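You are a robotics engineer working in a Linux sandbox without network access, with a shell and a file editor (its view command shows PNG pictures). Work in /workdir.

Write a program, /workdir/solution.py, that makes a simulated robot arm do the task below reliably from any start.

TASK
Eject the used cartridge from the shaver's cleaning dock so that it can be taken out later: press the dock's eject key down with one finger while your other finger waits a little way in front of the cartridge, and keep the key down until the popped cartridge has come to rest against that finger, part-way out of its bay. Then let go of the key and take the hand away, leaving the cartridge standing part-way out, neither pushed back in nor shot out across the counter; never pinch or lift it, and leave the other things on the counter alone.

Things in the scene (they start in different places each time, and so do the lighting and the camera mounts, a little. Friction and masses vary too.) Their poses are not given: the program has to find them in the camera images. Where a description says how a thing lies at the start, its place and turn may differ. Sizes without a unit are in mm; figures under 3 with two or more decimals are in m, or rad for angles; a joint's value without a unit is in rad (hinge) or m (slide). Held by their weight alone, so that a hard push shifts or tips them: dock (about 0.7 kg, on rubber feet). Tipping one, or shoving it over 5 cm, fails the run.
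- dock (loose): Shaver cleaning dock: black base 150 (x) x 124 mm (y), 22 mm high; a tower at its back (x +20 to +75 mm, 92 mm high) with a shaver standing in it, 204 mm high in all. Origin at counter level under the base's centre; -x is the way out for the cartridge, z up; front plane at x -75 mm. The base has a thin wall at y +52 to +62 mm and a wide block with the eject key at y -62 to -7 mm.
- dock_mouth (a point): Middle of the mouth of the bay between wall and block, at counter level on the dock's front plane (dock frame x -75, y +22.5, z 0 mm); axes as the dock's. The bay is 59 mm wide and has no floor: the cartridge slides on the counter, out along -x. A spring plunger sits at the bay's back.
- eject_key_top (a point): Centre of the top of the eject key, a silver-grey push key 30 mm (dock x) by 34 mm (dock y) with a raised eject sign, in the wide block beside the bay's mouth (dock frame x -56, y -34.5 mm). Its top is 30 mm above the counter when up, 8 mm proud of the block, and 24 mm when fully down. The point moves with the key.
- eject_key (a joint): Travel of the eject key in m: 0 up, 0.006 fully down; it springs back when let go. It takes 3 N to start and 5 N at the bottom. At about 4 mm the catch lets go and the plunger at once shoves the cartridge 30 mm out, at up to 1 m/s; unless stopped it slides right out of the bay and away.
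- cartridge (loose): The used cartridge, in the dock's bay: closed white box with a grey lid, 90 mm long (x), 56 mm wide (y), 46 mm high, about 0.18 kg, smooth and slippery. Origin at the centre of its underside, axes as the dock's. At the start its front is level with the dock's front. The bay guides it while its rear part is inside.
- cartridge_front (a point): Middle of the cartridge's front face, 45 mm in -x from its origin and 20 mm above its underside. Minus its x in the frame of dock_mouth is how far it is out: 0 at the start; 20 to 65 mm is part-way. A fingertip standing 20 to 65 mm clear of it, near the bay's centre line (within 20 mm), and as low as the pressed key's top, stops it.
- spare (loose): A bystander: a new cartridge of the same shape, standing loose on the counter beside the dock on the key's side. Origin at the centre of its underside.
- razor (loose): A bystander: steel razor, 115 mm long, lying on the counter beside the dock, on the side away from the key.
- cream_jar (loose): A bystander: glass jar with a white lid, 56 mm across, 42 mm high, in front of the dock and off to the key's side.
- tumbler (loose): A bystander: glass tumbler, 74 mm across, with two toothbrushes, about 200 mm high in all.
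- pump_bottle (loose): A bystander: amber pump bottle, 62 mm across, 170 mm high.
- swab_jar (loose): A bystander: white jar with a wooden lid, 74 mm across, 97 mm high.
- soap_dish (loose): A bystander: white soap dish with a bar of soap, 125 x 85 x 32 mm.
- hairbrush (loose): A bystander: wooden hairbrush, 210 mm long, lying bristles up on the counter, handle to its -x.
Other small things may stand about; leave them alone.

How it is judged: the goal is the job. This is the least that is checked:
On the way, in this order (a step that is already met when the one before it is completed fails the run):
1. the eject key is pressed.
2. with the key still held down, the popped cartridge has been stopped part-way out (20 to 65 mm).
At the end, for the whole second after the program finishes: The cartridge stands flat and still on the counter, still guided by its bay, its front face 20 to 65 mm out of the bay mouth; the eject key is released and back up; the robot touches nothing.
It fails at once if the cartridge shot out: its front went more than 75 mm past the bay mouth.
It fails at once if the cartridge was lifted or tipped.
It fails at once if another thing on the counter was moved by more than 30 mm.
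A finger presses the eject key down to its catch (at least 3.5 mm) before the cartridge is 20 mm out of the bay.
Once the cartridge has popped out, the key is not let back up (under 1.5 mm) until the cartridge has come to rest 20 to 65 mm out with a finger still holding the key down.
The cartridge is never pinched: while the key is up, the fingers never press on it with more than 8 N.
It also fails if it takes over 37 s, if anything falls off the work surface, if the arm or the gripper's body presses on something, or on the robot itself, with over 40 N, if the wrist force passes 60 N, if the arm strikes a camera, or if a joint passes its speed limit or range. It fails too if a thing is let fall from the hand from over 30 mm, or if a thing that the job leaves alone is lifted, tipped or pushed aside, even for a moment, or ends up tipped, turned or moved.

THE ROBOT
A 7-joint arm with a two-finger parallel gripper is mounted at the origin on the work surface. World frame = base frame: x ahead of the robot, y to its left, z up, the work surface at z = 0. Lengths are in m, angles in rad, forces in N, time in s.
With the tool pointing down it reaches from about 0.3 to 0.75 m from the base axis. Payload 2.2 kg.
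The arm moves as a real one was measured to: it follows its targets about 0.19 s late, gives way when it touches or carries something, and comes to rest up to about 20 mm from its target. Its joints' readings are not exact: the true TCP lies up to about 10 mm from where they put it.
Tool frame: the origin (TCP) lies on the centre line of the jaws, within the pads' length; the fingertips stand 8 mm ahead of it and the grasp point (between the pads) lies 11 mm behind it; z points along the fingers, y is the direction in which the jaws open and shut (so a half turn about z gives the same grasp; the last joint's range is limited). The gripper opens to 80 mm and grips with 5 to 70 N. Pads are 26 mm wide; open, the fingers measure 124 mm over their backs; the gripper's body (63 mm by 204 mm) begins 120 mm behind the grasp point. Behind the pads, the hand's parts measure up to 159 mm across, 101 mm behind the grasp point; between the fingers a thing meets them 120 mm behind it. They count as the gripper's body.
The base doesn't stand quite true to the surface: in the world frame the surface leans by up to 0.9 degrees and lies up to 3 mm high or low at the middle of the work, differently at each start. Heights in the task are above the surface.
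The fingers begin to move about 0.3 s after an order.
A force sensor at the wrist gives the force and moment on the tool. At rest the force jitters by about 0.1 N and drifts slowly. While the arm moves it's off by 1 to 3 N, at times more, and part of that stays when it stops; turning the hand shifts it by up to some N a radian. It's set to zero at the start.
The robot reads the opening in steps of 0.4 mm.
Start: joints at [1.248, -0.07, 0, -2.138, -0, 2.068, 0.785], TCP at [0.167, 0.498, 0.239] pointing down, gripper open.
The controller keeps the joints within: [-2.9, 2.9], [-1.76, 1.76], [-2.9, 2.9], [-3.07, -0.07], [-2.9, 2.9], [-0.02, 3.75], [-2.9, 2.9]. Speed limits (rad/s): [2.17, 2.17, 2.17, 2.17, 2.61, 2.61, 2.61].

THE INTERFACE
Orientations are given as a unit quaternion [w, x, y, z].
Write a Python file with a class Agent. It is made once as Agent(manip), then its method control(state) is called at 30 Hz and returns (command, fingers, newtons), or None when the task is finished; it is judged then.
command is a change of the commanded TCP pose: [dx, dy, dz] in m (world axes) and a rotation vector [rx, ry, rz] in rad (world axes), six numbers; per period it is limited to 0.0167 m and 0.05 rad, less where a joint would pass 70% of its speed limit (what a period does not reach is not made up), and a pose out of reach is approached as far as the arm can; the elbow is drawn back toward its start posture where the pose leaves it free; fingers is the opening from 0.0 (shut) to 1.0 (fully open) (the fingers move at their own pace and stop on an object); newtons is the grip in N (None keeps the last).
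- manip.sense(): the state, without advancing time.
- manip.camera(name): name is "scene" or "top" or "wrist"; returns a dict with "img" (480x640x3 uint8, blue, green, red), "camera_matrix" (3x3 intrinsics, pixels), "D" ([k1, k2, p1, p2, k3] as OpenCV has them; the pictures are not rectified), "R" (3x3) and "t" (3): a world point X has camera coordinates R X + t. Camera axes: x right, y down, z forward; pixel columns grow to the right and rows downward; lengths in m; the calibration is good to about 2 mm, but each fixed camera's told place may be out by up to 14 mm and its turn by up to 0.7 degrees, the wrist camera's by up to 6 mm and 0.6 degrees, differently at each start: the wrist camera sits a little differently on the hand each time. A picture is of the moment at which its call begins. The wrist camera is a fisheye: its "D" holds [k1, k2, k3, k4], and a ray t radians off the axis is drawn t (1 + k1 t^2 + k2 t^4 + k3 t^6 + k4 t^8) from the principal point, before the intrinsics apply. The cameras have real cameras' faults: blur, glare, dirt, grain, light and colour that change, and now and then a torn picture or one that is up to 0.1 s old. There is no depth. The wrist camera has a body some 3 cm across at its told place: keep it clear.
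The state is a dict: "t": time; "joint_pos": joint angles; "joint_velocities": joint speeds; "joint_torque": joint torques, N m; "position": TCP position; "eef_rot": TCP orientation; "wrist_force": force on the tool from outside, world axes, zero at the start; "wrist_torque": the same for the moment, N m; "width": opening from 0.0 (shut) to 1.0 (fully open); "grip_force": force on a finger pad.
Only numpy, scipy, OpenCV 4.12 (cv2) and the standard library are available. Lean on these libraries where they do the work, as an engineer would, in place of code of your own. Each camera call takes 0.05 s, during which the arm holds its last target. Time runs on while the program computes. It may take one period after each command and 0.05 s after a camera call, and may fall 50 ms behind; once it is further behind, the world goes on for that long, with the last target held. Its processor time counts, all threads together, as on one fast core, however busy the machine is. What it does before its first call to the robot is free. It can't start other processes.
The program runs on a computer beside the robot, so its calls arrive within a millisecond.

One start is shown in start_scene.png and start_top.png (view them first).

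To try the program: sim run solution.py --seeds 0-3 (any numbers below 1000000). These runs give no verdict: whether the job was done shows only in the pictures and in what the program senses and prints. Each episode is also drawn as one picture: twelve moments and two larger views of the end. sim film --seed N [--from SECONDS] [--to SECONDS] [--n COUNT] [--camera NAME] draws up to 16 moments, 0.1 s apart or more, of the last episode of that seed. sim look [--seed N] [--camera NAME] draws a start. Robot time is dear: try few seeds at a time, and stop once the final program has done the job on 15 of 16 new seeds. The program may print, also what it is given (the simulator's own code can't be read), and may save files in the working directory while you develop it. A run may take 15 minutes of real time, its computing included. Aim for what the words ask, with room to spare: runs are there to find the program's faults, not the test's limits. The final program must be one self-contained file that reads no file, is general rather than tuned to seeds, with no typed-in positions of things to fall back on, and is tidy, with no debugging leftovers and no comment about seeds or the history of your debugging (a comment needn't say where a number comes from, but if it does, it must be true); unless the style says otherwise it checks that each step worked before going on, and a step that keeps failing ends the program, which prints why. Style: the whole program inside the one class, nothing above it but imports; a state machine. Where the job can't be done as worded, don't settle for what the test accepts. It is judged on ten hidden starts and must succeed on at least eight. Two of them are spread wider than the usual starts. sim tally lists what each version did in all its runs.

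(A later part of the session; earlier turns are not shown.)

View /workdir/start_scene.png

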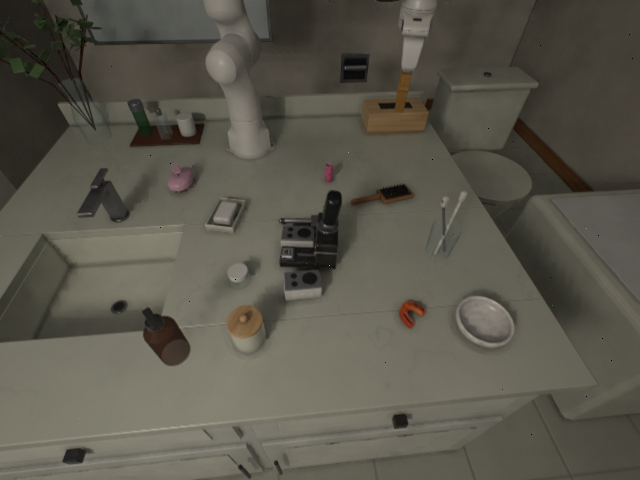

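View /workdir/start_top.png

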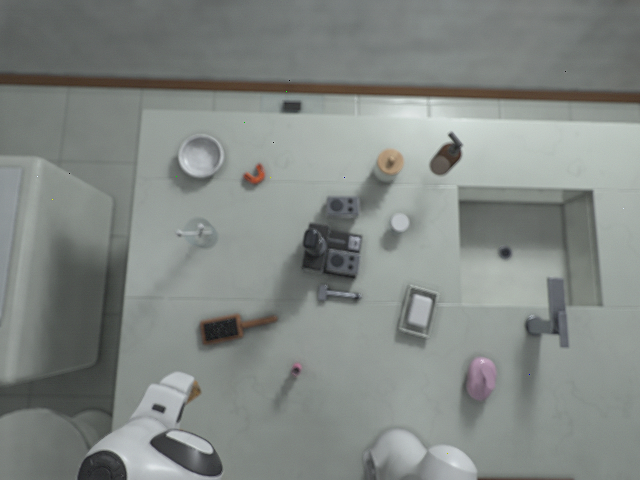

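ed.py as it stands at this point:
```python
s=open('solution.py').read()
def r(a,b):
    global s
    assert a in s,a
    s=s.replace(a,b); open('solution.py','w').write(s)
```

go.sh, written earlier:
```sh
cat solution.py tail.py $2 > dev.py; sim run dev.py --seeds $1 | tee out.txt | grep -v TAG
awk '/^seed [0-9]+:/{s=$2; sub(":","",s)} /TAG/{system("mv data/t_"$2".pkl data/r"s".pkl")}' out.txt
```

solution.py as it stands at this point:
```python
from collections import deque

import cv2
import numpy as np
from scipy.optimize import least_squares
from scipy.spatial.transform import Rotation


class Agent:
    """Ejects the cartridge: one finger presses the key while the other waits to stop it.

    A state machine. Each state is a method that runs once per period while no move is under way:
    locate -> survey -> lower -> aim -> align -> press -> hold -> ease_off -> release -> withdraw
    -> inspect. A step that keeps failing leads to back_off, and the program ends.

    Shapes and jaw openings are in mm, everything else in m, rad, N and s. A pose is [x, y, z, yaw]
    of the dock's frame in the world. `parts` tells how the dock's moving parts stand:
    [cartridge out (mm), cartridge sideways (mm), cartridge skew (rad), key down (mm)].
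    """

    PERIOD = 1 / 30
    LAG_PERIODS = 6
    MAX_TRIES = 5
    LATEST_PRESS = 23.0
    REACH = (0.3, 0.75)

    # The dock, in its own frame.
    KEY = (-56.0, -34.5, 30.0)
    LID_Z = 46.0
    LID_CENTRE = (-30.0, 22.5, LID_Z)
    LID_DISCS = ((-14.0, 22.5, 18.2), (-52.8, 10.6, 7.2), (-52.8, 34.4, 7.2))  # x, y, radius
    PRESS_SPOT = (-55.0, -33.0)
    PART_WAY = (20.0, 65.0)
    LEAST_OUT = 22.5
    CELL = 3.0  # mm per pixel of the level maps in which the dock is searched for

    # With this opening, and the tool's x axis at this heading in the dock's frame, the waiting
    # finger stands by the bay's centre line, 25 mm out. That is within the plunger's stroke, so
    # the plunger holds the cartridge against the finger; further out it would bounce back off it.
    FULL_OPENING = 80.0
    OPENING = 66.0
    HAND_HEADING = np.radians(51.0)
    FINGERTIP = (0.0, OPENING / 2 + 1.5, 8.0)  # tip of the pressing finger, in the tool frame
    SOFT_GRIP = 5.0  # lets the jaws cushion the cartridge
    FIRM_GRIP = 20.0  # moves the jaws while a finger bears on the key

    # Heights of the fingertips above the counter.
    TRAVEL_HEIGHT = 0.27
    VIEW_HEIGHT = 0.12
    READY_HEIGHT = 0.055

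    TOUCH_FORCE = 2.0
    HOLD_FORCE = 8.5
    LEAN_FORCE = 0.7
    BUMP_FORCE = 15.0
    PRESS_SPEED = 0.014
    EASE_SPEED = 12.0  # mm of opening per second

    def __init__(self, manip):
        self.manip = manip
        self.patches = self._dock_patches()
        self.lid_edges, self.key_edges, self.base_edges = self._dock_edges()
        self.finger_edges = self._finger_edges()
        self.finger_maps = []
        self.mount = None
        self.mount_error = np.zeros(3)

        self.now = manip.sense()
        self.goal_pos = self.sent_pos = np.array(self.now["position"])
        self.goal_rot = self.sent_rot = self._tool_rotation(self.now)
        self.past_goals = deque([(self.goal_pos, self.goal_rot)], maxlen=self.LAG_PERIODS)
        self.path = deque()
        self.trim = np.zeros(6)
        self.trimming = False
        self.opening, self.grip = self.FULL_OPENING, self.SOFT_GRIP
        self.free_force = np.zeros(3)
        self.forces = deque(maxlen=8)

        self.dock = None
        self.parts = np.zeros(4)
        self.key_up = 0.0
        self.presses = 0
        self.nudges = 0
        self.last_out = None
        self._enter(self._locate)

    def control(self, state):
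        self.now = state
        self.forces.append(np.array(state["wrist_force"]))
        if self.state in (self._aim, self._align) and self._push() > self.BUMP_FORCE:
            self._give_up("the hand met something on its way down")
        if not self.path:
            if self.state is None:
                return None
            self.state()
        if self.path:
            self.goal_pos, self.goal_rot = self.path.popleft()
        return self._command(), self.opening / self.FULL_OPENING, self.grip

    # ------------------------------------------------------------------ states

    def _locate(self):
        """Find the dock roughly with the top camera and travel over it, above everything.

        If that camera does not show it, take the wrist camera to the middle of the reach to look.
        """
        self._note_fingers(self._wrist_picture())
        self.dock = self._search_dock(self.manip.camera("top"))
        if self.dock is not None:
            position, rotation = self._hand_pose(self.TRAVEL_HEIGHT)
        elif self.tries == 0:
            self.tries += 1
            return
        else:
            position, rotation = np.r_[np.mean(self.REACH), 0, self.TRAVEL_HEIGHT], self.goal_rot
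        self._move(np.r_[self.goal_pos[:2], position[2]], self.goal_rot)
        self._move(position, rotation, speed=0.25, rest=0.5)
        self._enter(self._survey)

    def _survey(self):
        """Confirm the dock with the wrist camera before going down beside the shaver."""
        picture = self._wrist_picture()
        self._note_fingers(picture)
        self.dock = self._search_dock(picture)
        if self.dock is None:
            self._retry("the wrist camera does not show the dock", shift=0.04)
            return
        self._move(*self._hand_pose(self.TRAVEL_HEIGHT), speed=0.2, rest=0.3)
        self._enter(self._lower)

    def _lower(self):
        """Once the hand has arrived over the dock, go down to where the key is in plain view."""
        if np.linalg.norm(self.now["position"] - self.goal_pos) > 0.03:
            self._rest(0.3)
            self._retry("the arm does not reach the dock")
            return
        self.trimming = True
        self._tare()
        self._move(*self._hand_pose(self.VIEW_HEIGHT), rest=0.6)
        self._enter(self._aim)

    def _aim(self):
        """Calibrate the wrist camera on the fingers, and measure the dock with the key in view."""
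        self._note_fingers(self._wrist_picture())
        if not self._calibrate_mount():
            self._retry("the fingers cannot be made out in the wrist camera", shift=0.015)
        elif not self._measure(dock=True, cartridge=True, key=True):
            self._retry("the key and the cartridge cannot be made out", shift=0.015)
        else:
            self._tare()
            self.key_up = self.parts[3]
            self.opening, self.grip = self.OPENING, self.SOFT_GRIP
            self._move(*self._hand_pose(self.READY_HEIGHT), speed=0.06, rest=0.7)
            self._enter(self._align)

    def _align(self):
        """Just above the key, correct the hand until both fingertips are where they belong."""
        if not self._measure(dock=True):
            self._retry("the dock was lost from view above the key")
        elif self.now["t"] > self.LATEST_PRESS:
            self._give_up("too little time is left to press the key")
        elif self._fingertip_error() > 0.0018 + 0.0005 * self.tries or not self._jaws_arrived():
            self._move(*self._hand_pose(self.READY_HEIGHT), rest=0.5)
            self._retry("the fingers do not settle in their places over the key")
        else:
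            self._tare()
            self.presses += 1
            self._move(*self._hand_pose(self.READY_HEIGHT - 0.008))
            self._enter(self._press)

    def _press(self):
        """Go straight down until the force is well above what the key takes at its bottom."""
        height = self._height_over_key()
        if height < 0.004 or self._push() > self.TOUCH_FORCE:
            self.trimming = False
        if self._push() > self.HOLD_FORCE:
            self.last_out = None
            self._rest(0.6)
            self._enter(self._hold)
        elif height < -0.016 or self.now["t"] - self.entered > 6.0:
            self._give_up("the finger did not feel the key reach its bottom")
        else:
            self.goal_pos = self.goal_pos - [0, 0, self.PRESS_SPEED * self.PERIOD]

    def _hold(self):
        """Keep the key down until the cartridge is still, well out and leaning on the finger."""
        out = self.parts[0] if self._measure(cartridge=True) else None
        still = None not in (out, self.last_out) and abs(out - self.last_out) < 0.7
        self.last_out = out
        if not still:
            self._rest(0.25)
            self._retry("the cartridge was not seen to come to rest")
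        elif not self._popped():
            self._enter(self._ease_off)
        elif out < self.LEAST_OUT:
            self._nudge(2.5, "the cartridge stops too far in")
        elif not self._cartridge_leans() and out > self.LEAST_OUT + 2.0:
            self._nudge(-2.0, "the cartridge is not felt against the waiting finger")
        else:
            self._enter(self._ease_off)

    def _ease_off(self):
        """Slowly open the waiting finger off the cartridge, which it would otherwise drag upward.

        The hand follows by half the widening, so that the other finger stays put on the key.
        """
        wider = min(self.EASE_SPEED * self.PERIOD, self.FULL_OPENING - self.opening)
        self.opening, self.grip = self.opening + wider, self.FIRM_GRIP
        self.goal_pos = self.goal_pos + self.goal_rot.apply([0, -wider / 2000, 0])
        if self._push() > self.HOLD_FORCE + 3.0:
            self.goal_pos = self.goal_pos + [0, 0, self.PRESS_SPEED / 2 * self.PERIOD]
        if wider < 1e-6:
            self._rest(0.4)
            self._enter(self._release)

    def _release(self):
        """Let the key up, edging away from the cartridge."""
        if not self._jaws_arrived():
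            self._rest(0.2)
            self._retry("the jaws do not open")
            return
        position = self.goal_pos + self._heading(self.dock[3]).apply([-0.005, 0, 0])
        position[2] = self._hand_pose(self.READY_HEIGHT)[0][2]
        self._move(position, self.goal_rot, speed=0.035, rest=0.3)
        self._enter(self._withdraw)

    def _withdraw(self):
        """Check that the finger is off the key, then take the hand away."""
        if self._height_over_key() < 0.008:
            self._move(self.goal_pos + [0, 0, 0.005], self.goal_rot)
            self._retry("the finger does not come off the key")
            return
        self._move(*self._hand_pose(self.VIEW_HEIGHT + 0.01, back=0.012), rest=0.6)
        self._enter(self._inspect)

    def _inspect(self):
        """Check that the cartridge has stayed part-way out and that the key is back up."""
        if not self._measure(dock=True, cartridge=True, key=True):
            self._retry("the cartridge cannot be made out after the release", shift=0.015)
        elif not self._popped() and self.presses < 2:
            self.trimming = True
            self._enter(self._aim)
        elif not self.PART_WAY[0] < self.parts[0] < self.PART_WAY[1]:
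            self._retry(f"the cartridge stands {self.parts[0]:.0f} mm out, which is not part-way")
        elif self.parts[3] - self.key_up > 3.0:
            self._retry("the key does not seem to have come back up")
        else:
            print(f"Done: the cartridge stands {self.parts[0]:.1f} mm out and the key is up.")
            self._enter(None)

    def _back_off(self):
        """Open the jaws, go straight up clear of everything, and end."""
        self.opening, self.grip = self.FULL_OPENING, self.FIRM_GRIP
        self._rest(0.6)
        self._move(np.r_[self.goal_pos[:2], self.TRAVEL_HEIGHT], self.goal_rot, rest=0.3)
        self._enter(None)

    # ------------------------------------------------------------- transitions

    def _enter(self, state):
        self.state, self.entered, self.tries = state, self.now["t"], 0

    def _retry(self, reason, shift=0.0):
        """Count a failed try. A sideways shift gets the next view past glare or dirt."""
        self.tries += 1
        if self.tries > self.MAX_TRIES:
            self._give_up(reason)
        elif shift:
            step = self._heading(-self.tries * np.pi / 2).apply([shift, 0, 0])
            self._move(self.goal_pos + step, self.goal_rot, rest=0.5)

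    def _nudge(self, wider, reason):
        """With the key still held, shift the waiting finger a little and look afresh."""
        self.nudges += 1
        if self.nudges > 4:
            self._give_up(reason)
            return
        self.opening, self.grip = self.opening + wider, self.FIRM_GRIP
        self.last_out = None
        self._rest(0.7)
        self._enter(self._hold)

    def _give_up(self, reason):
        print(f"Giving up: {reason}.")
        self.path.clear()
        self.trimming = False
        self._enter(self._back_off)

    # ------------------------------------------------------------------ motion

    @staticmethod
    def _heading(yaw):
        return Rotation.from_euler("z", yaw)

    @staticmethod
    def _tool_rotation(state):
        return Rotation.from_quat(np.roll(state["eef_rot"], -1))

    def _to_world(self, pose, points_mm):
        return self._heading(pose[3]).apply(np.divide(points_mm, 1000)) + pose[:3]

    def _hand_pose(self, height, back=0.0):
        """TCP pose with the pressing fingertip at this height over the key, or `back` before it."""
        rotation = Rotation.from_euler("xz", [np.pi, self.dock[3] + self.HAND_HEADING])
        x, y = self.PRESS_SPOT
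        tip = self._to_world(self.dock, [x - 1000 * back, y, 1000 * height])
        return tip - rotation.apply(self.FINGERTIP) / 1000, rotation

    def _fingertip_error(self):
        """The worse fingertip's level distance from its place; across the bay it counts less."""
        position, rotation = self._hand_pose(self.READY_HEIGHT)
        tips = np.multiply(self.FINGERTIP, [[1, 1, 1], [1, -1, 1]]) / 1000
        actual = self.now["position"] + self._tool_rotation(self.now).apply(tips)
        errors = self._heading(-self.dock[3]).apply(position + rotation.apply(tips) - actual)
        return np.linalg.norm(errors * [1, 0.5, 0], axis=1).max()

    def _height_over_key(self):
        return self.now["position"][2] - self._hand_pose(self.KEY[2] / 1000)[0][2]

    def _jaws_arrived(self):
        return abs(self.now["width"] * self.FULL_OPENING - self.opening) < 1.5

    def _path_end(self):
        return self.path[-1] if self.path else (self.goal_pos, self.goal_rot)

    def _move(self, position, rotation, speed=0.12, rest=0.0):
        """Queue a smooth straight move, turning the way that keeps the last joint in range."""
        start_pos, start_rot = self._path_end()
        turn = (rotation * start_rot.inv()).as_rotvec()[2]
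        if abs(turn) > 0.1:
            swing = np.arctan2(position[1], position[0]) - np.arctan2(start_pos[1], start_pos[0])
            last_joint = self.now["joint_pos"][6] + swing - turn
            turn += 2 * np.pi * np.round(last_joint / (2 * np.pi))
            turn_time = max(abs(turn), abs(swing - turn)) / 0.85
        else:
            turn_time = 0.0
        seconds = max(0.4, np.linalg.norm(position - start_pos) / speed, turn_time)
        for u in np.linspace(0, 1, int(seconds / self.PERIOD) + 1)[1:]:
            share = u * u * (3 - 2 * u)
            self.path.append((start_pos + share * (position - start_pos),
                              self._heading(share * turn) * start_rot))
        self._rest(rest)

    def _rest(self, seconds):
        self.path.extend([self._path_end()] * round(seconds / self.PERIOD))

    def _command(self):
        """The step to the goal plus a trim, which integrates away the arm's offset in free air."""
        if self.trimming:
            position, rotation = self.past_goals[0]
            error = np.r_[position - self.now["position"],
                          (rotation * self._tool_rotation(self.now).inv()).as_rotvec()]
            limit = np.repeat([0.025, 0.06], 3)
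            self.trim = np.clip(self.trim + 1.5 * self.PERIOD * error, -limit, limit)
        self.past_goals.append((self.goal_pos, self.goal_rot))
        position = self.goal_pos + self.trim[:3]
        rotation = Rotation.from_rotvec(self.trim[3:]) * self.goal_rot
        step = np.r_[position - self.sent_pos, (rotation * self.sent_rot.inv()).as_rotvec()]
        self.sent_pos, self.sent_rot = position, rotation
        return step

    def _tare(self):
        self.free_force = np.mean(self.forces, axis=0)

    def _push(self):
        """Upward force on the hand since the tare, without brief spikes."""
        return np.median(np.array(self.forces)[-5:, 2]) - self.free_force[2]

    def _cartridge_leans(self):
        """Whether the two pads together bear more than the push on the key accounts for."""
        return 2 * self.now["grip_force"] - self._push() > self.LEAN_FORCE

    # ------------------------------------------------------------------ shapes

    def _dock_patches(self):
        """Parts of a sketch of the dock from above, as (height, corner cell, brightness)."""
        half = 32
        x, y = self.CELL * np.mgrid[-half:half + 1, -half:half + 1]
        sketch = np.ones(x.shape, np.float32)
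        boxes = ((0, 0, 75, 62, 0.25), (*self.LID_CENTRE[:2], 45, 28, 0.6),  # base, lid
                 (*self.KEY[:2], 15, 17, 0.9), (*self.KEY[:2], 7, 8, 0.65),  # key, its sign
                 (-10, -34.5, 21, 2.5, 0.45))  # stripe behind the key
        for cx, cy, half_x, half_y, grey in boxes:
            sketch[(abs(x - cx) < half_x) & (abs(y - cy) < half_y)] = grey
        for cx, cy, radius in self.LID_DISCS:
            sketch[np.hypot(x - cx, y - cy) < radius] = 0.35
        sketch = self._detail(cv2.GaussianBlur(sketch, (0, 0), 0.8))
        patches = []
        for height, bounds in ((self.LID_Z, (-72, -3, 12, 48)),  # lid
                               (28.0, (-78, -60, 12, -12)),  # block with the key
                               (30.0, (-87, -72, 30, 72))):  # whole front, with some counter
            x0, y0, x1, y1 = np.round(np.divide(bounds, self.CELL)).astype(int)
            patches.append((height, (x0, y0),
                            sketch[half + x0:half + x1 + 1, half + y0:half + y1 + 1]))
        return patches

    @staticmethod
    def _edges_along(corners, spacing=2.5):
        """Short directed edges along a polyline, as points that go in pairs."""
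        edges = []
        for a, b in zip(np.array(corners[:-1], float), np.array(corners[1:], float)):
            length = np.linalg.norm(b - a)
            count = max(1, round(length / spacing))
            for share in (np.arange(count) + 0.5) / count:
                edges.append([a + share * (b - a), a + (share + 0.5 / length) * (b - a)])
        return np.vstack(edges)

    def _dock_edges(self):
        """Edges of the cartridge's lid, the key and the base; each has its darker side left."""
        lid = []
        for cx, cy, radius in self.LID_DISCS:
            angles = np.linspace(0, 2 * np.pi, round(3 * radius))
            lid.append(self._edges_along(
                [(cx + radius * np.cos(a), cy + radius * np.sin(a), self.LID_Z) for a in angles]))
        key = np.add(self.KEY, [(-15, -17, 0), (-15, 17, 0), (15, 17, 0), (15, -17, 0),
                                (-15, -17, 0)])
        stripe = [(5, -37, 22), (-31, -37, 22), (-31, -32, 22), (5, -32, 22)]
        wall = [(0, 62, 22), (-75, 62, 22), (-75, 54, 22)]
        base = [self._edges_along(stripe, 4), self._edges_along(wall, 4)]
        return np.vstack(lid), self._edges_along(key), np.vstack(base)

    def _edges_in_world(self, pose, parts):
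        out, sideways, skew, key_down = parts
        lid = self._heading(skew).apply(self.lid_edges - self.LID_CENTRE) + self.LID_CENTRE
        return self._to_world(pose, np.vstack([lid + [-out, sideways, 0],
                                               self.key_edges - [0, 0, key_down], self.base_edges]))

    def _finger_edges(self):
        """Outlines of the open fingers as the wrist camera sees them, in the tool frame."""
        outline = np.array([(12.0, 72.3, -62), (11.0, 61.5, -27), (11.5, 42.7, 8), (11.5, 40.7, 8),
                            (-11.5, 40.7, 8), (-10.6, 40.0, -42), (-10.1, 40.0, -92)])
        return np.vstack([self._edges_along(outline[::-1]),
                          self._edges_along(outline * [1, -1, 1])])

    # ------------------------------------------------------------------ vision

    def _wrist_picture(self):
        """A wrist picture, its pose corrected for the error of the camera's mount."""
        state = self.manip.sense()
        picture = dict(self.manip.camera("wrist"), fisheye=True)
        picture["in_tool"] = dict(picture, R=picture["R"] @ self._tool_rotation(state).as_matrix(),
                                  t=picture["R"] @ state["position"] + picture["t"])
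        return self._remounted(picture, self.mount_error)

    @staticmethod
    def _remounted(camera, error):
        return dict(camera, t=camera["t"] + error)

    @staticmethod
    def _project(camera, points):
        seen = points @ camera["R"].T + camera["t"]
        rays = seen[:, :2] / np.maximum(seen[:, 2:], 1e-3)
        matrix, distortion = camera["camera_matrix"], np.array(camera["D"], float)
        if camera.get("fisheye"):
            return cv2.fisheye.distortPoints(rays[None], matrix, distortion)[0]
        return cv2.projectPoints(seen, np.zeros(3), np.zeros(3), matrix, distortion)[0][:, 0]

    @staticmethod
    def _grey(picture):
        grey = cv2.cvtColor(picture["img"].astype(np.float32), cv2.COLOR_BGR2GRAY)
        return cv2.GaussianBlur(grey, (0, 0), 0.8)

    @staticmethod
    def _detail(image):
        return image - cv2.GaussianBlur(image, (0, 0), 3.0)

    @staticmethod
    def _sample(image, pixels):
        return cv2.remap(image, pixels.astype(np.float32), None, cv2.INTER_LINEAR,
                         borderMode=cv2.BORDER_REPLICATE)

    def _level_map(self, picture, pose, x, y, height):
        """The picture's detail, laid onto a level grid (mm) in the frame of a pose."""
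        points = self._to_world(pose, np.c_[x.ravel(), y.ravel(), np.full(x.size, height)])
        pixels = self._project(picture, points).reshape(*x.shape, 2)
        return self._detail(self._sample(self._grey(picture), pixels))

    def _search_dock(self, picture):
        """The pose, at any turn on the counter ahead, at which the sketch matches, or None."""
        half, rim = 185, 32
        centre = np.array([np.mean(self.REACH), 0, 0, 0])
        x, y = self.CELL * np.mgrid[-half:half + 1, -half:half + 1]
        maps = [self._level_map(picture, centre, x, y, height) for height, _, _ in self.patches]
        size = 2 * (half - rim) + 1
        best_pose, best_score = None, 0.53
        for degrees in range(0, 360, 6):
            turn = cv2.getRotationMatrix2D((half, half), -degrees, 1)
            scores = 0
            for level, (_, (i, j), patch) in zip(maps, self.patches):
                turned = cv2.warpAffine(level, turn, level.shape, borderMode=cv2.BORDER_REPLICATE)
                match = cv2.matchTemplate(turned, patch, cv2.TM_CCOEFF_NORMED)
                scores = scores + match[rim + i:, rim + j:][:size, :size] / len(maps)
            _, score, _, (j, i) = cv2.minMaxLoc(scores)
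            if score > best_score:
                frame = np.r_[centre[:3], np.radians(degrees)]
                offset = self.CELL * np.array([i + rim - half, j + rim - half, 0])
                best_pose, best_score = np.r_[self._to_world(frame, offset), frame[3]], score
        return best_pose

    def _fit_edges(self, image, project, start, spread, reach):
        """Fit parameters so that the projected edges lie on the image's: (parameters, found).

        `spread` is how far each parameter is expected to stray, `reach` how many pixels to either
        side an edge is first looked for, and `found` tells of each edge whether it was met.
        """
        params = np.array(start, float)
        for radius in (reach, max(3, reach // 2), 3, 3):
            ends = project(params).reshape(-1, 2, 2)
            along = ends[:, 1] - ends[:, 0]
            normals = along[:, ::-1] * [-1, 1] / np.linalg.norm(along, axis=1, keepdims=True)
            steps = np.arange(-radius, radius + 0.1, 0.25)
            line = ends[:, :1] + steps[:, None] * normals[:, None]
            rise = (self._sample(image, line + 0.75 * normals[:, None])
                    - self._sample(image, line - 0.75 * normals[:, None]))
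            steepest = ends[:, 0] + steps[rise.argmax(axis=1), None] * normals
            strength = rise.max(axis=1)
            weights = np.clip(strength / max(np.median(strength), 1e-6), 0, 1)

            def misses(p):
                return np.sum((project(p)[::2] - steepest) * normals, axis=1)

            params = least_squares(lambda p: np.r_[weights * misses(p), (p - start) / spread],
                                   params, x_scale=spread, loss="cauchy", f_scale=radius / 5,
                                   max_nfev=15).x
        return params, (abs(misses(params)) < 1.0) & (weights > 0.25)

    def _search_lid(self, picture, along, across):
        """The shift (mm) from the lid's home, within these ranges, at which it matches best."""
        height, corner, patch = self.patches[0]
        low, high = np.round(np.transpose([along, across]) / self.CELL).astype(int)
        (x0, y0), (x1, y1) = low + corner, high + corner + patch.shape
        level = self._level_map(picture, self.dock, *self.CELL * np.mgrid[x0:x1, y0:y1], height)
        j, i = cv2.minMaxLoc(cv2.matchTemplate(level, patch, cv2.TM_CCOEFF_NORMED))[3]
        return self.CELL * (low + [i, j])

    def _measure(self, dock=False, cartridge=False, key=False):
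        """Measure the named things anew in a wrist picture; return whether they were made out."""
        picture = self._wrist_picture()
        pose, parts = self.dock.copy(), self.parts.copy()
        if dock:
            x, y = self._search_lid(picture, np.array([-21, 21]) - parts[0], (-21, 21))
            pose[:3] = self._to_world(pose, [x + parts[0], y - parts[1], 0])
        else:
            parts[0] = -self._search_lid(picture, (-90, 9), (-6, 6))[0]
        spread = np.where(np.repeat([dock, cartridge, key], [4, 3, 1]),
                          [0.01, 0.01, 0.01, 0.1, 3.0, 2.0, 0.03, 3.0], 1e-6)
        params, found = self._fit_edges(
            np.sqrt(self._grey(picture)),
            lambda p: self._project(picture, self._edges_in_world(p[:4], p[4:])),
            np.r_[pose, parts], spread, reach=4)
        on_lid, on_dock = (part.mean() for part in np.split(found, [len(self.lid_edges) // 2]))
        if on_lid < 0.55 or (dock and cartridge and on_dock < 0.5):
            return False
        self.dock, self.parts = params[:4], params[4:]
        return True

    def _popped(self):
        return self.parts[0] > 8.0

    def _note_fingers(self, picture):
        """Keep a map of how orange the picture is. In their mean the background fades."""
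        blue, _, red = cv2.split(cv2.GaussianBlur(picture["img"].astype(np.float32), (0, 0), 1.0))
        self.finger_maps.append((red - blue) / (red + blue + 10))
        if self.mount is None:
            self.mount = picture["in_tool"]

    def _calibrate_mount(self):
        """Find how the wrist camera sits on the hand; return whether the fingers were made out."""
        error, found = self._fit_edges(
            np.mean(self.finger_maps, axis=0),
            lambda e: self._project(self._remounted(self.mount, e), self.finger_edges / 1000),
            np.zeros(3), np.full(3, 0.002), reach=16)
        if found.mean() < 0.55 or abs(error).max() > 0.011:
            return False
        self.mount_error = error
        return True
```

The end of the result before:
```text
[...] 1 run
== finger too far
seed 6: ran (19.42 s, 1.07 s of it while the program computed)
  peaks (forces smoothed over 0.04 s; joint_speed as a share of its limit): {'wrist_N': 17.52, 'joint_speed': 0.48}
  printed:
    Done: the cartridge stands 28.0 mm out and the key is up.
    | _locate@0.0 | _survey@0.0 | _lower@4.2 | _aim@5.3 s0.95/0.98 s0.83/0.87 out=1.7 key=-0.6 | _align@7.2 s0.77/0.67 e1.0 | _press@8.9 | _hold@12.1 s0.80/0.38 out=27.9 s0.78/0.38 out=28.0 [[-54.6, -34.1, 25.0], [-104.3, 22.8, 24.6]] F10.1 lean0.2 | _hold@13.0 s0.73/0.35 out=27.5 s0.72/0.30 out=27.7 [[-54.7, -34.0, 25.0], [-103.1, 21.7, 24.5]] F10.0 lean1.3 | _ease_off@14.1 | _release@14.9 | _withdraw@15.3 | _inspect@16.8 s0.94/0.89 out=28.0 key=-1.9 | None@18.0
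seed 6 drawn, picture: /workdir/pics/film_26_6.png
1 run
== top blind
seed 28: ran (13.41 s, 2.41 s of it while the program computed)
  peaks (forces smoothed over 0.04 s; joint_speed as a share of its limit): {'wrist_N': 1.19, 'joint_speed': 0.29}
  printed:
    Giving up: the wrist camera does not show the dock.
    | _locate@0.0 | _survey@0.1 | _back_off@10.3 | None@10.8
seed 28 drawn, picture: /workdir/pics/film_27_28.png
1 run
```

```bash
cd /workdir; python3 - <<'E'
import ed
from ed import r
def between(a,b,new):
    i=ed.s.index(a); j=ed.s.index(b,i); r(ed.s[i:j],new)
r("take the wrist camera to the middle of the reach to look.","go and look for it with the wrist camera.")
r("np.r_[np.mean(self.REACH), 0, self.TRAVEL_HEIGHT], self.goal_rot","self._look_out_pose(0)")
r('''            self._retry("the wrist camera does not show the dock", shift=0.04)''','''            self._move(*self._look_out_pose(self.tries + 1), rest=0.5)
            self._retry("the wrist camera does not show the dock")''')
r('''    def _fingertip_error(''','''    def _look_out_pose(self, stop):
        """TCP pose at one stop of a sweep across the middle of the reach, from left to right."""
        bearing = self._heading(0.5 - 0.2 * stop)
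        return bearing.apply([np.mean(self.REACH), 0, self.TRAVEL_HEIGHT]), self.goal_rot

    def _fingertip_error(''')
r("    LATEST_PRESS = 23.0\n","    LATEST_PRESS = 23.0\n    LATEST_RETRY = 31.0\n")
r("if self.tries > self.MAX_TRIES:",'if self.tries > self.MAX_TRIES or self.now["t"] > self.LATEST_RETRY:')
E
bash go.sh 28-28 x.py; md5sum solution.py; bash go.sh 100-103; cat solution.py
```

```text
seed 28: ran (18.42 s, 0.47 s of it while the program computed)
  peaks (forces smoothed over 0.04 s; joint_speed as a share of its limit): {'wrist_N': 16.36, 'joint_speed': 0.51}
  printed:
    Done: the cartridge stands 27.5 mm out and the key is up.
    | _locate@0.0 | _survey@0.1 | _lower@2.7 | _aim@4.5 s0.94/1.00 s0.91/0.86 out=0.0 key=0.3 | _align@6.4 s0.73/0.65 e1.1 | _press@8.1 | _hold@11.6 s0.79/0.40 out=23.7 s0.76/0.32 out=23.8 [[-55.1, -34.3, 20.8], [-99.6, 18.1, 20.6]] F9.7 lean1.9 | _ease_off@12.6 | _release@13.8 | _withdraw@14.2 | _inspect@15.8 s1.00/0.87 out=27.5 key=-0.2 | None@17.0
seed 28 drawn, picture: /workdir/pics/film_28_28.png
1 run
c97855f1b05aa3da10e81b6d1ce27c0e  solution.py
seed 100: ran (19.07 s, 1.06 s of it while the program computed)
  peaks (forces smoothed over 0.04 s; joint_speed as a share of its limit): {'wrist_N': 14.65, 'joint_speed': 0.48}
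  printed:
    Done: the cartridge stands 27.6 mm out and the key is up.
    | _locate@0.0 | _survey@0.0 | _lower@3.6 | _aim@4.8 s0.96/1.00 s0.94/0.85 out=1.4 key=1.7 | _align@6.6 s0.95/0.68 e1.0 | _press@8.5 | _hold@11.7 s0.76/0.35 out=22.5 s0.73/0.36 out=22.4 [[-54.1, -34.1, 24.2], [-98.5, 18.4, 23.9]] F10.2 lean1.7 | _hold@12.6 s0.75/0.29 out=23.5 s0.79/0.30 out=23.5 [[-53.4, -34.8, 24.0], [-99.9, 19.3, 23.7]] F11.8 lean1.3 | _ease_off@13.6 | _release@14.7 | _withdraw@15.1 | _inspect@16.5 s1.00/0.88 out=27.6 key=1.6 | None@17.7
seed 101: ran (19.3 s, 1.05 s of it while the program computed)
  peaks (forces smoothed over 0.04 s; joint_speed as a share of its limit): {'wrist_N': 15.56, 'joint_speed': 0.5}
  printed:
    Done: the cartridge stands 27.5 mm out and the key is up.
    | _locate@0.0 | _survey@0.0 | _lower@4.8 | _aim@5.9 s0.94/0.88 s0.99/0.74 out=0.3 key=-0.9 | _align@7.8 s0.92/0.55 e1.3 | _press@9.7 | _hold@12.7 s0.96/0.34 out=25.7 s0.98/0.32 out=25.8 [[-56.8, -34.8, 27.0], [-101.4, 17.6, 26.6]] F9.9 lean1.5 | _ease_off@13.6 | _release@14.9 | _withdraw@15.3 | _inspect@16.7 s0.99/0.74 out=27.5 key=-1.1 | None@17.9
seed 102: ran (18.58 s, 0.87 s of it while the program computed)
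  peaks (forces smoothed over 0.04 s; joint_speed as a share of its limit): {'wrist_N': 15.71, 'joint_speed': 0.5}
  printed:
    Done: the cartridge stands 27.7 mm out and the key is up.
    | _locate@0.0 | _survey@0.0 | _lower@3.8 | _aim@4.9 s0.98/1.00 s0.97/0.76 out=3.2 key=0.6 | _align@6.7 s0.89/0.58 e1.6 | _press@8.5 | _hold@11.9 s0.80/0.33 out=22.4 s0.75/0.32 out=22.5 [[-54.3, -34.2, 22.7], [-98.5, 18.5, 22.1]] F10.3 lean1.8 | _ease_off@12.8 | _release@14.1 | _withdraw@14.5 | _inspect@16.0 s1.00/0.73 out=27.7 key=0.8 | None@17.2
seed 103: ran (19.76 s, 1.07 s of it while the program computed)
  peaks (forces smoothed over 0.04 s; joint_speed as a share of its limit): {'wrist_N': 15.38, 'joint_speed': 0.51}
  printed:
    Done: the cartridge stands 26.8 mm out and the key is up.
    | _locate@0.0 | _survey@0.0 | _lower@5.0 | _aim@6.2 s0.99/0.98 s1.00/0.75 out=2.1 key=-1.1 | _align@8.0 s1.00/0.64 e0.8 | _press@9.9 | _hold@13.1 s0.99/0.25 out=26.0 s0.97/0.27 out=26.0 [[-57.8, -34.6, 26.9], [-102.3, 17.8, 26.7]] F10.0 lean1.5 | _ease_off@14.0 | _release@15.3 | _withdraw@15.7 | _inspect@17.2 s1.00/0.86 out=26.8 key=-1.2 | None@18.4
seed 100 drawn, picture: /workdir/pics/film_32_100.png
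seed 101 drawn, picture: /workdir/pics/film_32_101.png
seed 102 drawn, picture: /workdir/pics/film_32_102.png
seed 103 drawn, picture: /workdir/pics/film_32_103.png
4 run
from collections import deque

import cv2
import numpy as np
from scipy.optimize import least_squares
from scipy.spatial.transform import Rotation


class Agent:
    """Ejects the cartridge: one finger presses the key while the other waits to stop it.

    A state machine. Each state is a method that runs once per period while no move is under way:
    locate -> survey -> lower -> aim -> align -> press -> hold -> ease_off -> release -> withdraw
    -> inspect. A step that keeps failing leads to back_off, and the program ends.

    Shapes and jaw openings are in mm, everything else in m, rad, N and s. A pose is [x, y, z, yaw]
    of the dock's frame in the world. `parts` tells how the dock's moving parts stand:
    [cartridge out (mm), cartridge sideways (mm), cartridge skew (rad), key down (mm)].
    """

    PERIOD = 1 / 30
    LAG_PERIODS = 6
    MAX_TRIES = 5
    LATEST_PRESS = 23.0
    LATEST_RETRY = 31.0
    REACH = (0.3, 0.75)

    # The dock, in its own frame.
    KEY = (-56.0, -34.5, 30.0)
    LID_Z = 46.0
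    LID_CENTRE = (-30.0, 22.5, LID_Z)
    LID_DISCS = ((-14.0, 22.5, 18.2), (-52.8, 10.6, 7.2), (-52.8, 34.4, 7.2))  # x, y, radius
    PRESS_SPOT = (-55.0, -33.0)
    PART_WAY = (20.0, 65.0)
    LEAST_OUT = 22.5
    CELL = 3.0  # mm per pixel of the level maps in which the dock is searched for

    # With this opening, and the tool's x axis at this heading in the dock's frame, the waiting
    # finger stands by the bay's centre line, 25 mm out. That is within the plunger's stroke, so
    # the plunger holds the cartridge against the finger; further out it would bounce back off it.
    FULL_OPENING = 80.0
    OPENING = 66.0
    HAND_HEADING = np.radians(51.0)
    FINGERTIP = (0.0, OPENING / 2 + 1.5, 8.0)  # tip of the pressing finger, in the tool frame
    SOFT_GRIP = 5.0  # lets the jaws cushion the cartridge
    FIRM_GRIP = 20.0  # moves the jaws while a finger bears on the key

    # Heights of the fingertips above the counter.
    TRAVEL_HEIGHT = 0.27
    VIEW_HEIGHT = 0.12
    READY_HEIGHT = 0.055

    TOUCH_FORCE = 2.0
    HOLD_FORCE = 8.5
    LEAN_FORCE = 0.7
    BUMP_FORCE = 15.0
    PRESS_SPEED = 0.014
    EASE_SPEED = 12.0  # mm of opening per second

    def __init__(self, manip):
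        self.manip = manip
        self.patches = self._dock_patches()
        self.lid_edges, self.key_edges, self.base_edges = self._dock_edges()
        self.finger_edges = self._finger_edges()
        self.finger_maps = []
        self.mount = None
        self.mount_error = np.zeros(3)

        self.now = manip.sense()
        self.goal_pos = self.sent_pos = np.array(self.now["position"])
        self.goal_rot = self.sent_rot = self._tool_rotation(self.now)
        self.past_goals = deque([(self.goal_pos, self.goal_rot)], maxlen=self.LAG_PERIODS)
        self.path = deque()
        self.trim = np.zeros(6)
        self.trimming = False
        self.opening, self.grip = self.FULL_OPENING, self.SOFT_GRIP
        self.free_force = np.zeros(3)
        self.forces = deque(maxlen=8)

        self.dock = None
        self.parts = np.zeros(4)
        self.key_up = 0.0
        self.presses = 0
        self.nudges = 0
        self.last_out = None
        self._enter(self._locate)

    def control(self, state):
        self.now = state
        self.forces.append(np.array(state["wrist_force"]))
        if self.state in (self._aim, self._align) and self._push() > self.BUMP_FORCE:
            self._give_up("the hand met something on its way down")
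        if not self.path:
            if self.state is None:
                return None
            self.state()
        if self.path:
            self.goal_pos, self.goal_rot = self.path.popleft()
        return self._command(), self.opening / self.FULL_OPENING, self.grip

    # ------------------------------------------------------------------ states

    def _locate(self):
        """Find the dock roughly with the top camera and travel over it, above everything.

        If that camera does not show it, go and look for it with the wrist camera.
        """
        self._note_fingers(self._wrist_picture())
        self.dock = self._search_dock(self.manip.camera("top"))
        if self.dock is not None:
            position, rotation = self._hand_pose(self.TRAVEL_HEIGHT)
        elif self.tries == 0:
            self.tries += 1
            return
        else:
            position, rotation = self._look_out_pose(0)
        self._move(np.r_[self.goal_pos[:2], position[2]], self.goal_rot)
        self._move(position, rotation, speed=0.25, rest=0.5)
        self._enter(self._survey)

    def _survey(self):
        """Confirm the dock with the wrist camera before going down beside the shaver."""
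        picture = self._wrist_picture()
        self._note_fingers(picture)
        self.dock = self._search_dock(picture)
        if self.dock is None:
            self._move(*self._look_out_pose(self.tries + 1), rest=0.5)
            self._retry("the wrist camera does not show the dock")
            return
        self._move(*self._hand_pose(self.TRAVEL_HEIGHT), speed=0.2, rest=0.3)
        self._enter(self._lower)

    def _lower(self):
        """Once the hand has arrived over the dock, go down to where the key is in plain view."""
        if np.linalg.norm(self.now["position"] - self.goal_pos) > 0.03:
            self._rest(0.3)
            self._retry("the arm does not reach the dock")
            return
        self.trimming = True
        self._tare()
        self._move(*self._hand_pose(self.VIEW_HEIGHT), rest=0.6)
        self._enter(self._aim)

    def _aim(self):
        """Calibrate the wrist camera on the fingers, and measure the dock with the key in view."""
        self._note_fingers(self._wrist_picture())
        if not self._calibrate_mount():
            self._retry("the fingers cannot be made out in the wrist camera", shift=0.015)
        elif not self._measure(dock=True, cartridge=True, key=True):
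            self._retry("the key and the cartridge cannot be made out", shift=0.015)
        else:
            self._tare()
            self.key_up = self.parts[3]
            self.opening, self.grip = self.OPENING, self.SOFT_GRIP
            self._move(*self._hand_pose(self.READY_HEIGHT), speed=0.06, rest=0.7)
            self._enter(self._align)

    def _align(self):
        """Just above the key, correct the hand until both fingertips are where they belong."""
        if not self._measure(dock=True):
            self._retry("the dock was lost from view above the key")
        elif self.now["t"] > self.LATEST_PRESS:
            self._give_up("too little time is left to press the key")
        elif self._fingertip_error() > 0.0018 + 0.0005 * self.tries or not self._jaws_arrived():
            self._move(*self._hand_pose(self.READY_HEIGHT), rest=0.5)
            self._retry("the fingers do not settle in their places over the key")
        else:
            self._tare()
            self.presses += 1
            self._move(*self._hand_pose(self.READY_HEIGHT - 0.008))
            self._enter(self._press)

    def _press(self):
        """Go straight down until the force is well above what the key takes at its bottom."""
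        height = self._height_over_key()
        if height < 0.004 or self._push() > self.TOUCH_FORCE:
            self.trimming = False
        if self._push() > self.HOLD_FORCE:
            self.last_out = None
            self._rest(0.6)
            self._enter(self._hold)
        elif height < -0.016 or self.now["t"] - self.entered > 6.0:
            self._give_up("the finger did not feel the key reach its bottom")
        else:
            self.goal_pos = self.goal_pos - [0, 0, self.PRESS_SPEED * self.PERIOD]

    def _hold(self):
        """Keep the key down until the cartridge is still, well out and leaning on the finger."""
        out = self.parts[0] if self._measure(cartridge=True) else None
        still = None not in (out, self.last_out) and abs(out - self.last_out) < 0.7
        self.last_out = out
        if not still:
            self._rest(0.25)
            self._retry("the cartridge was not seen to come to rest")
        elif not self._popped():
            self._enter(self._ease_off)
        elif out < self.LEAST_OUT:
            self._nudge(2.5, "the cartridge stops too far in")
        elif not self._cartridge_leans() and out > self.LEAST_OUT + 2.0:
            self._nudge(-2.0, "the cartridge is not felt against the waiting finger")
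        else:
            self._enter(self._ease_off)

    def _ease_off(self):
        """Slowly open the waiting finger off the cartridge, which it would otherwise drag upward.

        The hand follows by half the widening, so that the other finger stays put on the key.
        """
        wider = min(self.EASE_SPEED * self.PERIOD, self.FULL_OPENING - self.opening)
        self.opening, self.grip = self.opening + wider, self.FIRM_GRIP
        self.goal_pos = self.goal_pos + self.goal_rot.apply([0, -wider / 2000, 0])
        if self._push() > self.HOLD_FORCE + 3.0:
            self.goal_pos = self.goal_pos + [0, 0, self.PRESS_SPEED / 2 * self.PERIOD]
        if wider < 1e-6:
            self._rest(0.4)
            self._enter(self._release)

    def _release(self):
        """Let the key up, edging away from the cartridge."""
        if not self._jaws_arrived():
            self._rest(0.2)
            self._retry("the jaws do not open")
            return
        position = self.goal_pos + self._heading(self.dock[3]).apply([-0.005, 0, 0])
        position[2] = self._hand_pose(self.READY_HEIGHT)[0][2]
        self._move(position, self.goal_rot, speed=0.035, rest=0.3)
        self._enter(self._withdraw)

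    def _withdraw(self):
        """Check that the finger is off the key, then take the hand away."""
        if self._height_over_key() < 0.008:
            self._move(self.goal_pos + [0, 0, 0.005], self.goal_rot)
            self._retry("the finger does not come off the key")
            return
        self._move(*self._hand_pose(self.VIEW_HEIGHT + 0.01, back=0.012), rest=0.6)
        self._enter(self._inspect)

    def _inspect(self):
        """Check that the cartridge has stayed part-way out and that the key is back up."""
        if not self._measure(dock=True, cartridge=True, key=True):
            self._retry("the cartridge cannot be made out after the release", shift=0.015)
        elif not self._popped() and self.presses < 2:
            self.trimming = True
            self._enter(self._aim)
        elif not self.PART_WAY[0] < self.parts[0] < self.PART_WAY[1]:
            self._retry(f"the cartridge stands {self.parts[0]:.0f} mm out, which is not part-way")
        elif self.parts[3] - self.key_up > 3.0:
            self._retry("the key does not seem to have come back up")
        else:
            print(f"Done: the cartridge stands {self.parts[0]:.1f} mm out and the key is up.")
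            self._enter(None)

    def _back_off(self):
        """Open the jaws, go straight up clear of everything, and end."""
        self.opening, self.grip = self.FULL_OPENING, self.FIRM_GRIP
        self._rest(0.6)
        self._move(np.r_[self.goal_pos[:2], self.TRAVEL_HEIGHT], self.goal_rot, rest=0.3)
        self._enter(None)

    # ------------------------------------------------------------- transitions

    def _enter(self, state):
        self.state, self.entered, self.tries = state, self.now["t"], 0

    def _retry(self, reason, shift=0.0):
        """Count a failed try. A sideways shift gets the next view past glare or dirt."""
< truncated lines 300-335 >
...n self._heading(pose[3]).apply(np.divide(points_mm, 1000)) + pose[:3]

    def _hand_pose(self, height, back=0.0):
        """TCP pose with the pressing fingertip at this height over the key, or `back` before it."""
        rotation = Rotation.from_euler("xz", [np.pi, self.dock[3] + self.HAND_HEADING])
        x, y = self.PRESS_SPOT
        tip = self._to_world(self.dock, [x - 1000 * back, y, 1000 * height])
        return tip - rotation.apply(self.FINGERTIP) / 1000, rotation

    def _look_out_pose(self, stop):
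        """TCP pose at one stop of a sweep across the middle of the reach, from left to right."""
        bearing = self._heading(0.5 - 0.2 * stop)
        return bearing.apply([np.mean(self.REACH), 0, self.TRAVEL_HEIGHT]), self.goal_rot

    def _fingertip_error(self):
        """The worse fingertip's level distance from its place; across the bay it counts less."""
        position, rotation = self._hand_pose(self.READY_HEIGHT)
        tips = np.multiply(self.FINGERTIP, [[1, 1, 1], [1, -1, 1]]) / 1000
        actual = self.now["position"] + self._tool_rotation(self.now).apply(tips)
        errors = self._heading(-self.dock[3]).apply(position + rotation.apply(tips) - actual)
        return np.linalg.norm(errors * [1, 0.5, 0], axis=1).max()

    def _height_over_key(self):
        return self.now["position"][2] - self._hand_pose(self.KEY[2] / 1000)[0][2]

    def _jaws_arrived(self):
        return abs(self.now["width"] * self.FULL_OPENING - self.opening) < 1.5

    def _path_end(self):
        return self.path[-1] if self.path else (self.goal_pos, self.goal_rot)

    def _move(self, position, rotation, speed=0.12, rest=0.0):
        """Queue a smooth straight move, turning the way that keeps the last joint in range."""
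        start_pos, start_rot = self._path_end()
        turn = (rotation * start_rot.inv()).as_rotvec()[2]
        if abs(turn) > 0.1:
            swing = np.arctan2(position[1], position[0]) - np.arctan2(start_pos[1], start_pos[0])
            last_joint = self.now["joint_pos"][6] + swing - turn
            turn += 2 * np.pi * np.round(last_joint / (2 * np.pi))
            turn_time = max(abs(turn), abs(swing - turn)) / 0.85
        else:
            turn_time = 0.0
        seconds = max(0.4, np.linalg.norm(position - start_pos) / speed, turn_time)
        for u in np.linspace(0, 1, int(seconds / self.PERIOD) + 1)[1:]:
            share = u * u * (3 - 2 * u)
            self.path.append((start_pos + share * (position - start_pos),
                              self._heading(share * turn) * start_rot))
        self._rest(rest)

    def _rest(self, seconds):
        self.path.extend([self._path_end()] * round(seconds / self.PERIOD))

    def _command(self):
        """The step to the goal plus a trim, which integrates away the arm's offset in free air."""
        if self.trimming:
            position, rotation = self.past_goals[0]
            error = np.r_[position - self.now["position"],
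                          (rotation * self._tool_rotation(self.now).inv()).as_rotvec()]
            limit = np.repeat([0.025, 0.06], 3)
            self.trim = np.clip(self.trim + 1.5 * self.PERIOD * error, -limit, limit)
        self.past_goals.append((self.goal_pos, self.goal_rot))
        position = self.goal_pos + self.trim[:3]
        rotation = Rotation.from_rotvec(self.trim[3:]) * self.goal_rot
        step = np.r_[position - self.sent_pos, (rotation * self.sent_rot.inv()).as_rotvec()]
        self.sent_pos, self.sent_rot = position, rotation
        return step

    def _tare(self):
        self.free_force = np.mean(self.forces, axis=0)

    def _push(self):
        """Upward force on the hand since the tare, without brief spikes."""
        return np.median(np.array(self.forces)[-5:, 2]) - self.free_force[2]

    def _cartridge_leans(self):
        """Whether the two pads together bear more than the push on the key accounts for."""
        return 2 * self.now["grip_force"] - self._push() > self.LEAN_FORCE

    # ------------------------------------------------------------------ shapes

    def _dock_patches(self):
        """Parts of a sketch of the dock from above, as (height, corner cell, brightness)."""
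        half = 32
        x, y = self.CELL * np.mgrid[-half:half + 1, -half:half + 1]
        sketch = np.ones(x.shape, np.float32)
        boxes = ((0, 0, 75, 62, 0.25), (*self.LID_CENTRE[:2], 45, 28, 0.6),  # base, lid
                 (*self.KEY[:2], 15, 17, 0.9), (*self.KEY[:2], 7, 8, 0.65),  # key, its sign
                 (-10, -34.5, 21, 2.5, 0.45))  # stripe behind the key
        for cx, cy, half_x, half_y, grey in boxes:
            sketch[(abs(x - cx) < half_x) & (abs(y - cy) < half_y)] = grey
        for cx, cy, radius in self.LID_DISCS:
            sketch[np.hypot(x - cx, y - cy) < radius] = 0.35
        sketch = self._detail(cv2.GaussianBlur(sketch, (0, 0), 0.8))
        patches = []
        for height, bounds in ((self.LID_Z, (-72, -3, 12, 48)),  # lid
                               (28.0, (-78, -60, 12, -12)),  # block with the key
                               (30.0, (-87, -72, 30, 72))):  # whole front, with some counter
            x0, y0, x1, y1 = np.round(np.divide(bounds, self.CELL)).astype(int)
            patches.append((height, (x0, y0),
                            sketch[half + x0:half + x1 + 1, half + y0:half + y1 + 1]))
        return patches

    @staticmethod
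    def _edges_along(corners, spacing=2.5):
        """Short directed edges along a polyline, as points that go in pairs."""
        edges = []
        for a, b in zip(np.array(corners[:-1], float), np.array(corners[1:], float)):
            length = np.linalg.norm(b - a)
            count = max(1, round(length / spacing))
            for share in (np.arange(count) + 0.5) / count:
                edges.append([a + share * (b - a), a + (share + 0.5 / length) * (b - a)])
        return np.vstack(edges)

    def _dock_edges(self):
        """Edges of the cartridge's lid, the key and the base; each has its darker side left."""
        lid = []
        for cx, cy, radius in self.LID_DISCS:
            angles = np.linspace(0, 2 * np.pi, round(3 * radius))
            lid.append(self._edges_along(
                [(cx + radius * np.cos(a), cy + radius * np.sin(a), self.LID_Z) for a in angles]))
        key = np.add(self.KEY, [(-15, -17, 0), (-15, 17, 0), (15, 17, 0), (15, -17, 0),
                                (-15, -17, 0)])
        stripe = [(5, -37, 22), (-31, -37, 22), (-31, -32, 22), (5, -32, 22)]
        wall = [(0, 62, 22), (-75, 62, 22), (-75, 54, 22)]
        base = [self._edges_along(stripe, 4), self._edges_along(wall, 4)]
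        return np.vstack(lid), self._edges_along(key), np.vstack(base)

    def _edges_in_world(self, pose, parts):
        out, sideways, skew, key_down = parts
        lid = self._heading(skew).apply(self.lid_edges - self.LID_CENTRE) + self.LID_CENTRE
        return self._to_world(pose, np.vstack([lid + [-out, sideways, 0],
                                               self.key_edges - [0, 0, key_down], self.base_edges]))

    def _finger_edges(self):
        """Outlines of the open fingers as the wrist camera sees them, in the tool frame."""
        outline = np.array([(12.0, 72.3, -62), (11.0, 61.5, -27), (11.5, 42.7, 8), (11.5, 40.7, 8),
                            (-11.5, 40.7, 8), (-10.6, 40.0, -42), (-10.1, 40.0, -92)])
        return np.vstack([self._edges_along(outline[::-1]),
                          self._edges_along(outline * [1, -1, 1])])

    # ------------------------------------------------------------------ vision

    def _wrist_picture(self):
        """A wrist picture, its pose corrected for the error of the camera's mount."""
        state = self.manip.sense()
        picture = dict(self.manip.camera("wrist"), fisheye=True)
        picture["in_tool"] = dict(picture, R=picture["R"] @ self._tool_rotation(state).as_matrix(),
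                                  t=picture["R"] @ state["position"] + picture["t"])
        return self._remounted(picture, self.mount_error)

    @staticmethod
    def _remounted(camera, error):
        return dict(camera, t=camera["t"] + error)

    @staticmethod
    def _project(camera, points):
        seen = points @ camera["R"].T + camera["t"]
        rays = seen[:, :2] / np.maximum(seen[:, 2:], 1e-3)
        matrix, distortion = camera["camera_matrix"], np.array(camera["D"], float)
        if camera.get("fisheye"):
            return cv2.fisheye.distortPoints(rays[None], matrix, distortion)[0]
        return cv2.projectPoints(seen, np.zeros(3), np.zeros(3), matrix, distortion)[0][:, 0]

    @staticmethod
    def _grey(picture):
        grey = cv2.cvtColor(picture["img"].astype(np.float32), cv2.COLOR_BGR2GRAY)
        return cv2.GaussianBlur(grey, (0, 0), 0.8)

    @staticmethod
    def _detail(image):
        return image - cv2.GaussianBlur(image, (0, 0), 3.0)

    @staticmethod
    def _sample(image, pixels):
        return cv2.remap(image, pixels.astype(np.float32), None, cv2.INTER_LINEAR,
                         borderMode=cv2.BORDER_REPLICATE)

    def _level_map(self, picture, pose, x, y, height):
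        """The picture's detail, laid onto a level grid (mm) in the frame of a pose."""
        points = self._to_world(pose, np.c_[x.ravel(), y.ravel(), np.full(x.size, height)])
        pixels = self._project(picture, points).reshape(*x.shape, 2)
        return self._detail(self._sample(self._grey(picture), pixels))

    def _search_dock(self, picture):
        """The pose, at any turn on the counter ahead, at which the sketch matches, or None."""
        half, rim = 185, 32
        centre = np.array([np.mean(self.REACH), 0, 0, 0])
        x, y = self.CELL * np.mgrid[-half:half + 1, -half:half + 1]
        maps = [self._level_map(picture, centre, x, y, height) for height, _, _ in self.patches]
        size = 2 * (half - rim) + 1
        best_pose, best_score = None, 0.53
        for degrees in range(0, 360, 6):
            turn = cv2.getRotationMatrix2D((half, half), -degrees, 1)
            scores = 0
            for level, (_, (i, j), patch) in zip(maps, self.patches):
                turned = cv2.warpAffine(level, turn, level.shape, borderMode=cv2.BORDER_REPLICATE)
                match = cv2.matchTemplate(turned, patch, cv2.TM_CCOEFF_NORMED)
                scores = scores + match[rim + i:, rim + j:][:size, :size] / len(maps)
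            _, score, _, (j, i) = cv2.minMaxLoc(scores)
            if score > best_score:
                frame = np.r_[centre[:3], np.radians(degrees)]
                offset = self.CELL * np.array([i + rim - half, j + rim - half, 0])
                best_pose, best_score = np.r_[self._to_world(frame, offset), frame[3]], score
        return best_pose

    def _fit_edges(self, image, project, start, spread, reach):
        """Fit parameters so that the projected edges lie on the image's: (parameters, found).

        `spread` is how far each parameter is expected to stray, `reach` how many pixels to either
        side an edge is first looked for, and `found` tells of each edge whether it was met.
        """
        params = np.array(start, float)
        for radius in (reach, max(3, reach // 2), 3, 3):
            ends = project(params).reshape(-1, 2, 2)
            along = ends[:, 1] - ends[:, 0]
            normals = along[:, ::-1] * [-1, 1] / np.linalg.norm(along, axis=1, keepdims=True)
            steps = np.arange(-radius, radius + 0.1, 0.25)
            line = ends[:, :1] + steps[:, None] * normals[:, None]
            rise = (self._sample(image, line + 0.75 * normals[:, None])
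                    - self._sample(image, line - 0.75 * normals[:, None]))
            steepest = ends[:, 0] + steps[rise.argmax(axis=1), None] * normals
            strength = rise.max(axis=1)
            weights = np.clip(strength / max(np.median(strength), 1e-6), 0, 1)

            def misses(p):
                return np.sum((project(p)[::2] - steepest) * normals, axis=1)

            params = least_squares(lambda p: np.r_[weights * misses(p), (p - start) / spread],
                                   params, x_scale=spread, loss="cauchy", f_scale=radius / 5,
                                   max_nfev=15).x
        return params, (abs(misses(params)) < 1.0) & (weights > 0.25)

    def _search_lid(self, picture, along, across):
        """The shift (mm) from the lid's home, within these ranges, at which it matches best."""
        height, corner, patch = self.patches[0]
        low, high = np.round(np.transpose([along, across]) / self.CELL).astype(int)
        (x0, y0), (x1, y1) = low + corner, high + corner + patch.shape
        level = self._level_map(picture, self.dock, *self.CELL * np.mgrid[x0:x1, y0:y1], height)
        j, i = cv2.minMaxLoc(cv2.matchTemplate(level, patch, cv2.TM_CCOEFF_NORMED))[3]
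        return self.CELL * (low + [i, j])

    def _measure(self, dock=False, cartridge=False, key=False):
        """Measure the named things anew in a wrist picture; return whether they were made out."""
        picture = self._wrist_picture()
        pose, parts = self.dock.copy(), self.parts.copy()
        if dock:
            x, y = self._search_lid(picture, np.array([-21, 21]) - parts[0], (-21, 21))
            pose[:3] = self._to_world(pose, [x + parts[0], y - parts[1], 0])
        else:
            parts[0] = -self._search_lid(picture, (-90, 9), (-6, 6))[0]
        spread = np.where(np.repeat([dock, cartridge, key], [4, 3, 1]),
                          [0.01, 0.01, 0.01, 0.1, 3.0, 2.0, 0.03, 3.0], 1e-6)
        params, found = self._fit_edges(
            np.sqrt(self._grey(picture)),
            lambda p: self._project(picture, self._edges_in_world(p[:4], p[4:])),
            np.r_[pose, parts], spread, reach=4)
        on_lid, on_dock = (part.mean() for part in np.split(found, [len(self.lid_edges) // 2]))
        if on_lid < 0.55 or (dock and cartridge and on_dock < 0.5):
            return False
        self.dock, self.parts = params[:4], params[4:]
        return True

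    def _popped(self):
        return self.parts[0] > 8.0

    def _note_fingers(self, picture):
        """Keep a map of how orange the picture is. In their mean the background fades."""
        blue, _, red = cv2.split(cv2.GaussianBlur(picture["img"].astype(np.float32), (0, 0), 1.0))
        self.finger_maps.append((red - blue) / (red + blue + 10))
        if self.mount is None:
            self.mount = picture["in_tool"]

    def _calibrate_mount(self):
        """Find how the wrist camera sits on the hand; return whether the fingers were made out."""
        error, found = self._fit_edges(
            np.mean(self.finger_maps, axis=0),
            lambda e: self._project(self._remounted(self.mount, e), self.finger_edges / 1000),
            np.zeros(3), np.full(3, 0.002), reach=16)
        if found.mean() < 0.55 or abs(error).max() > 0.011:
            return False
        self.mount_error = error
        return True
```

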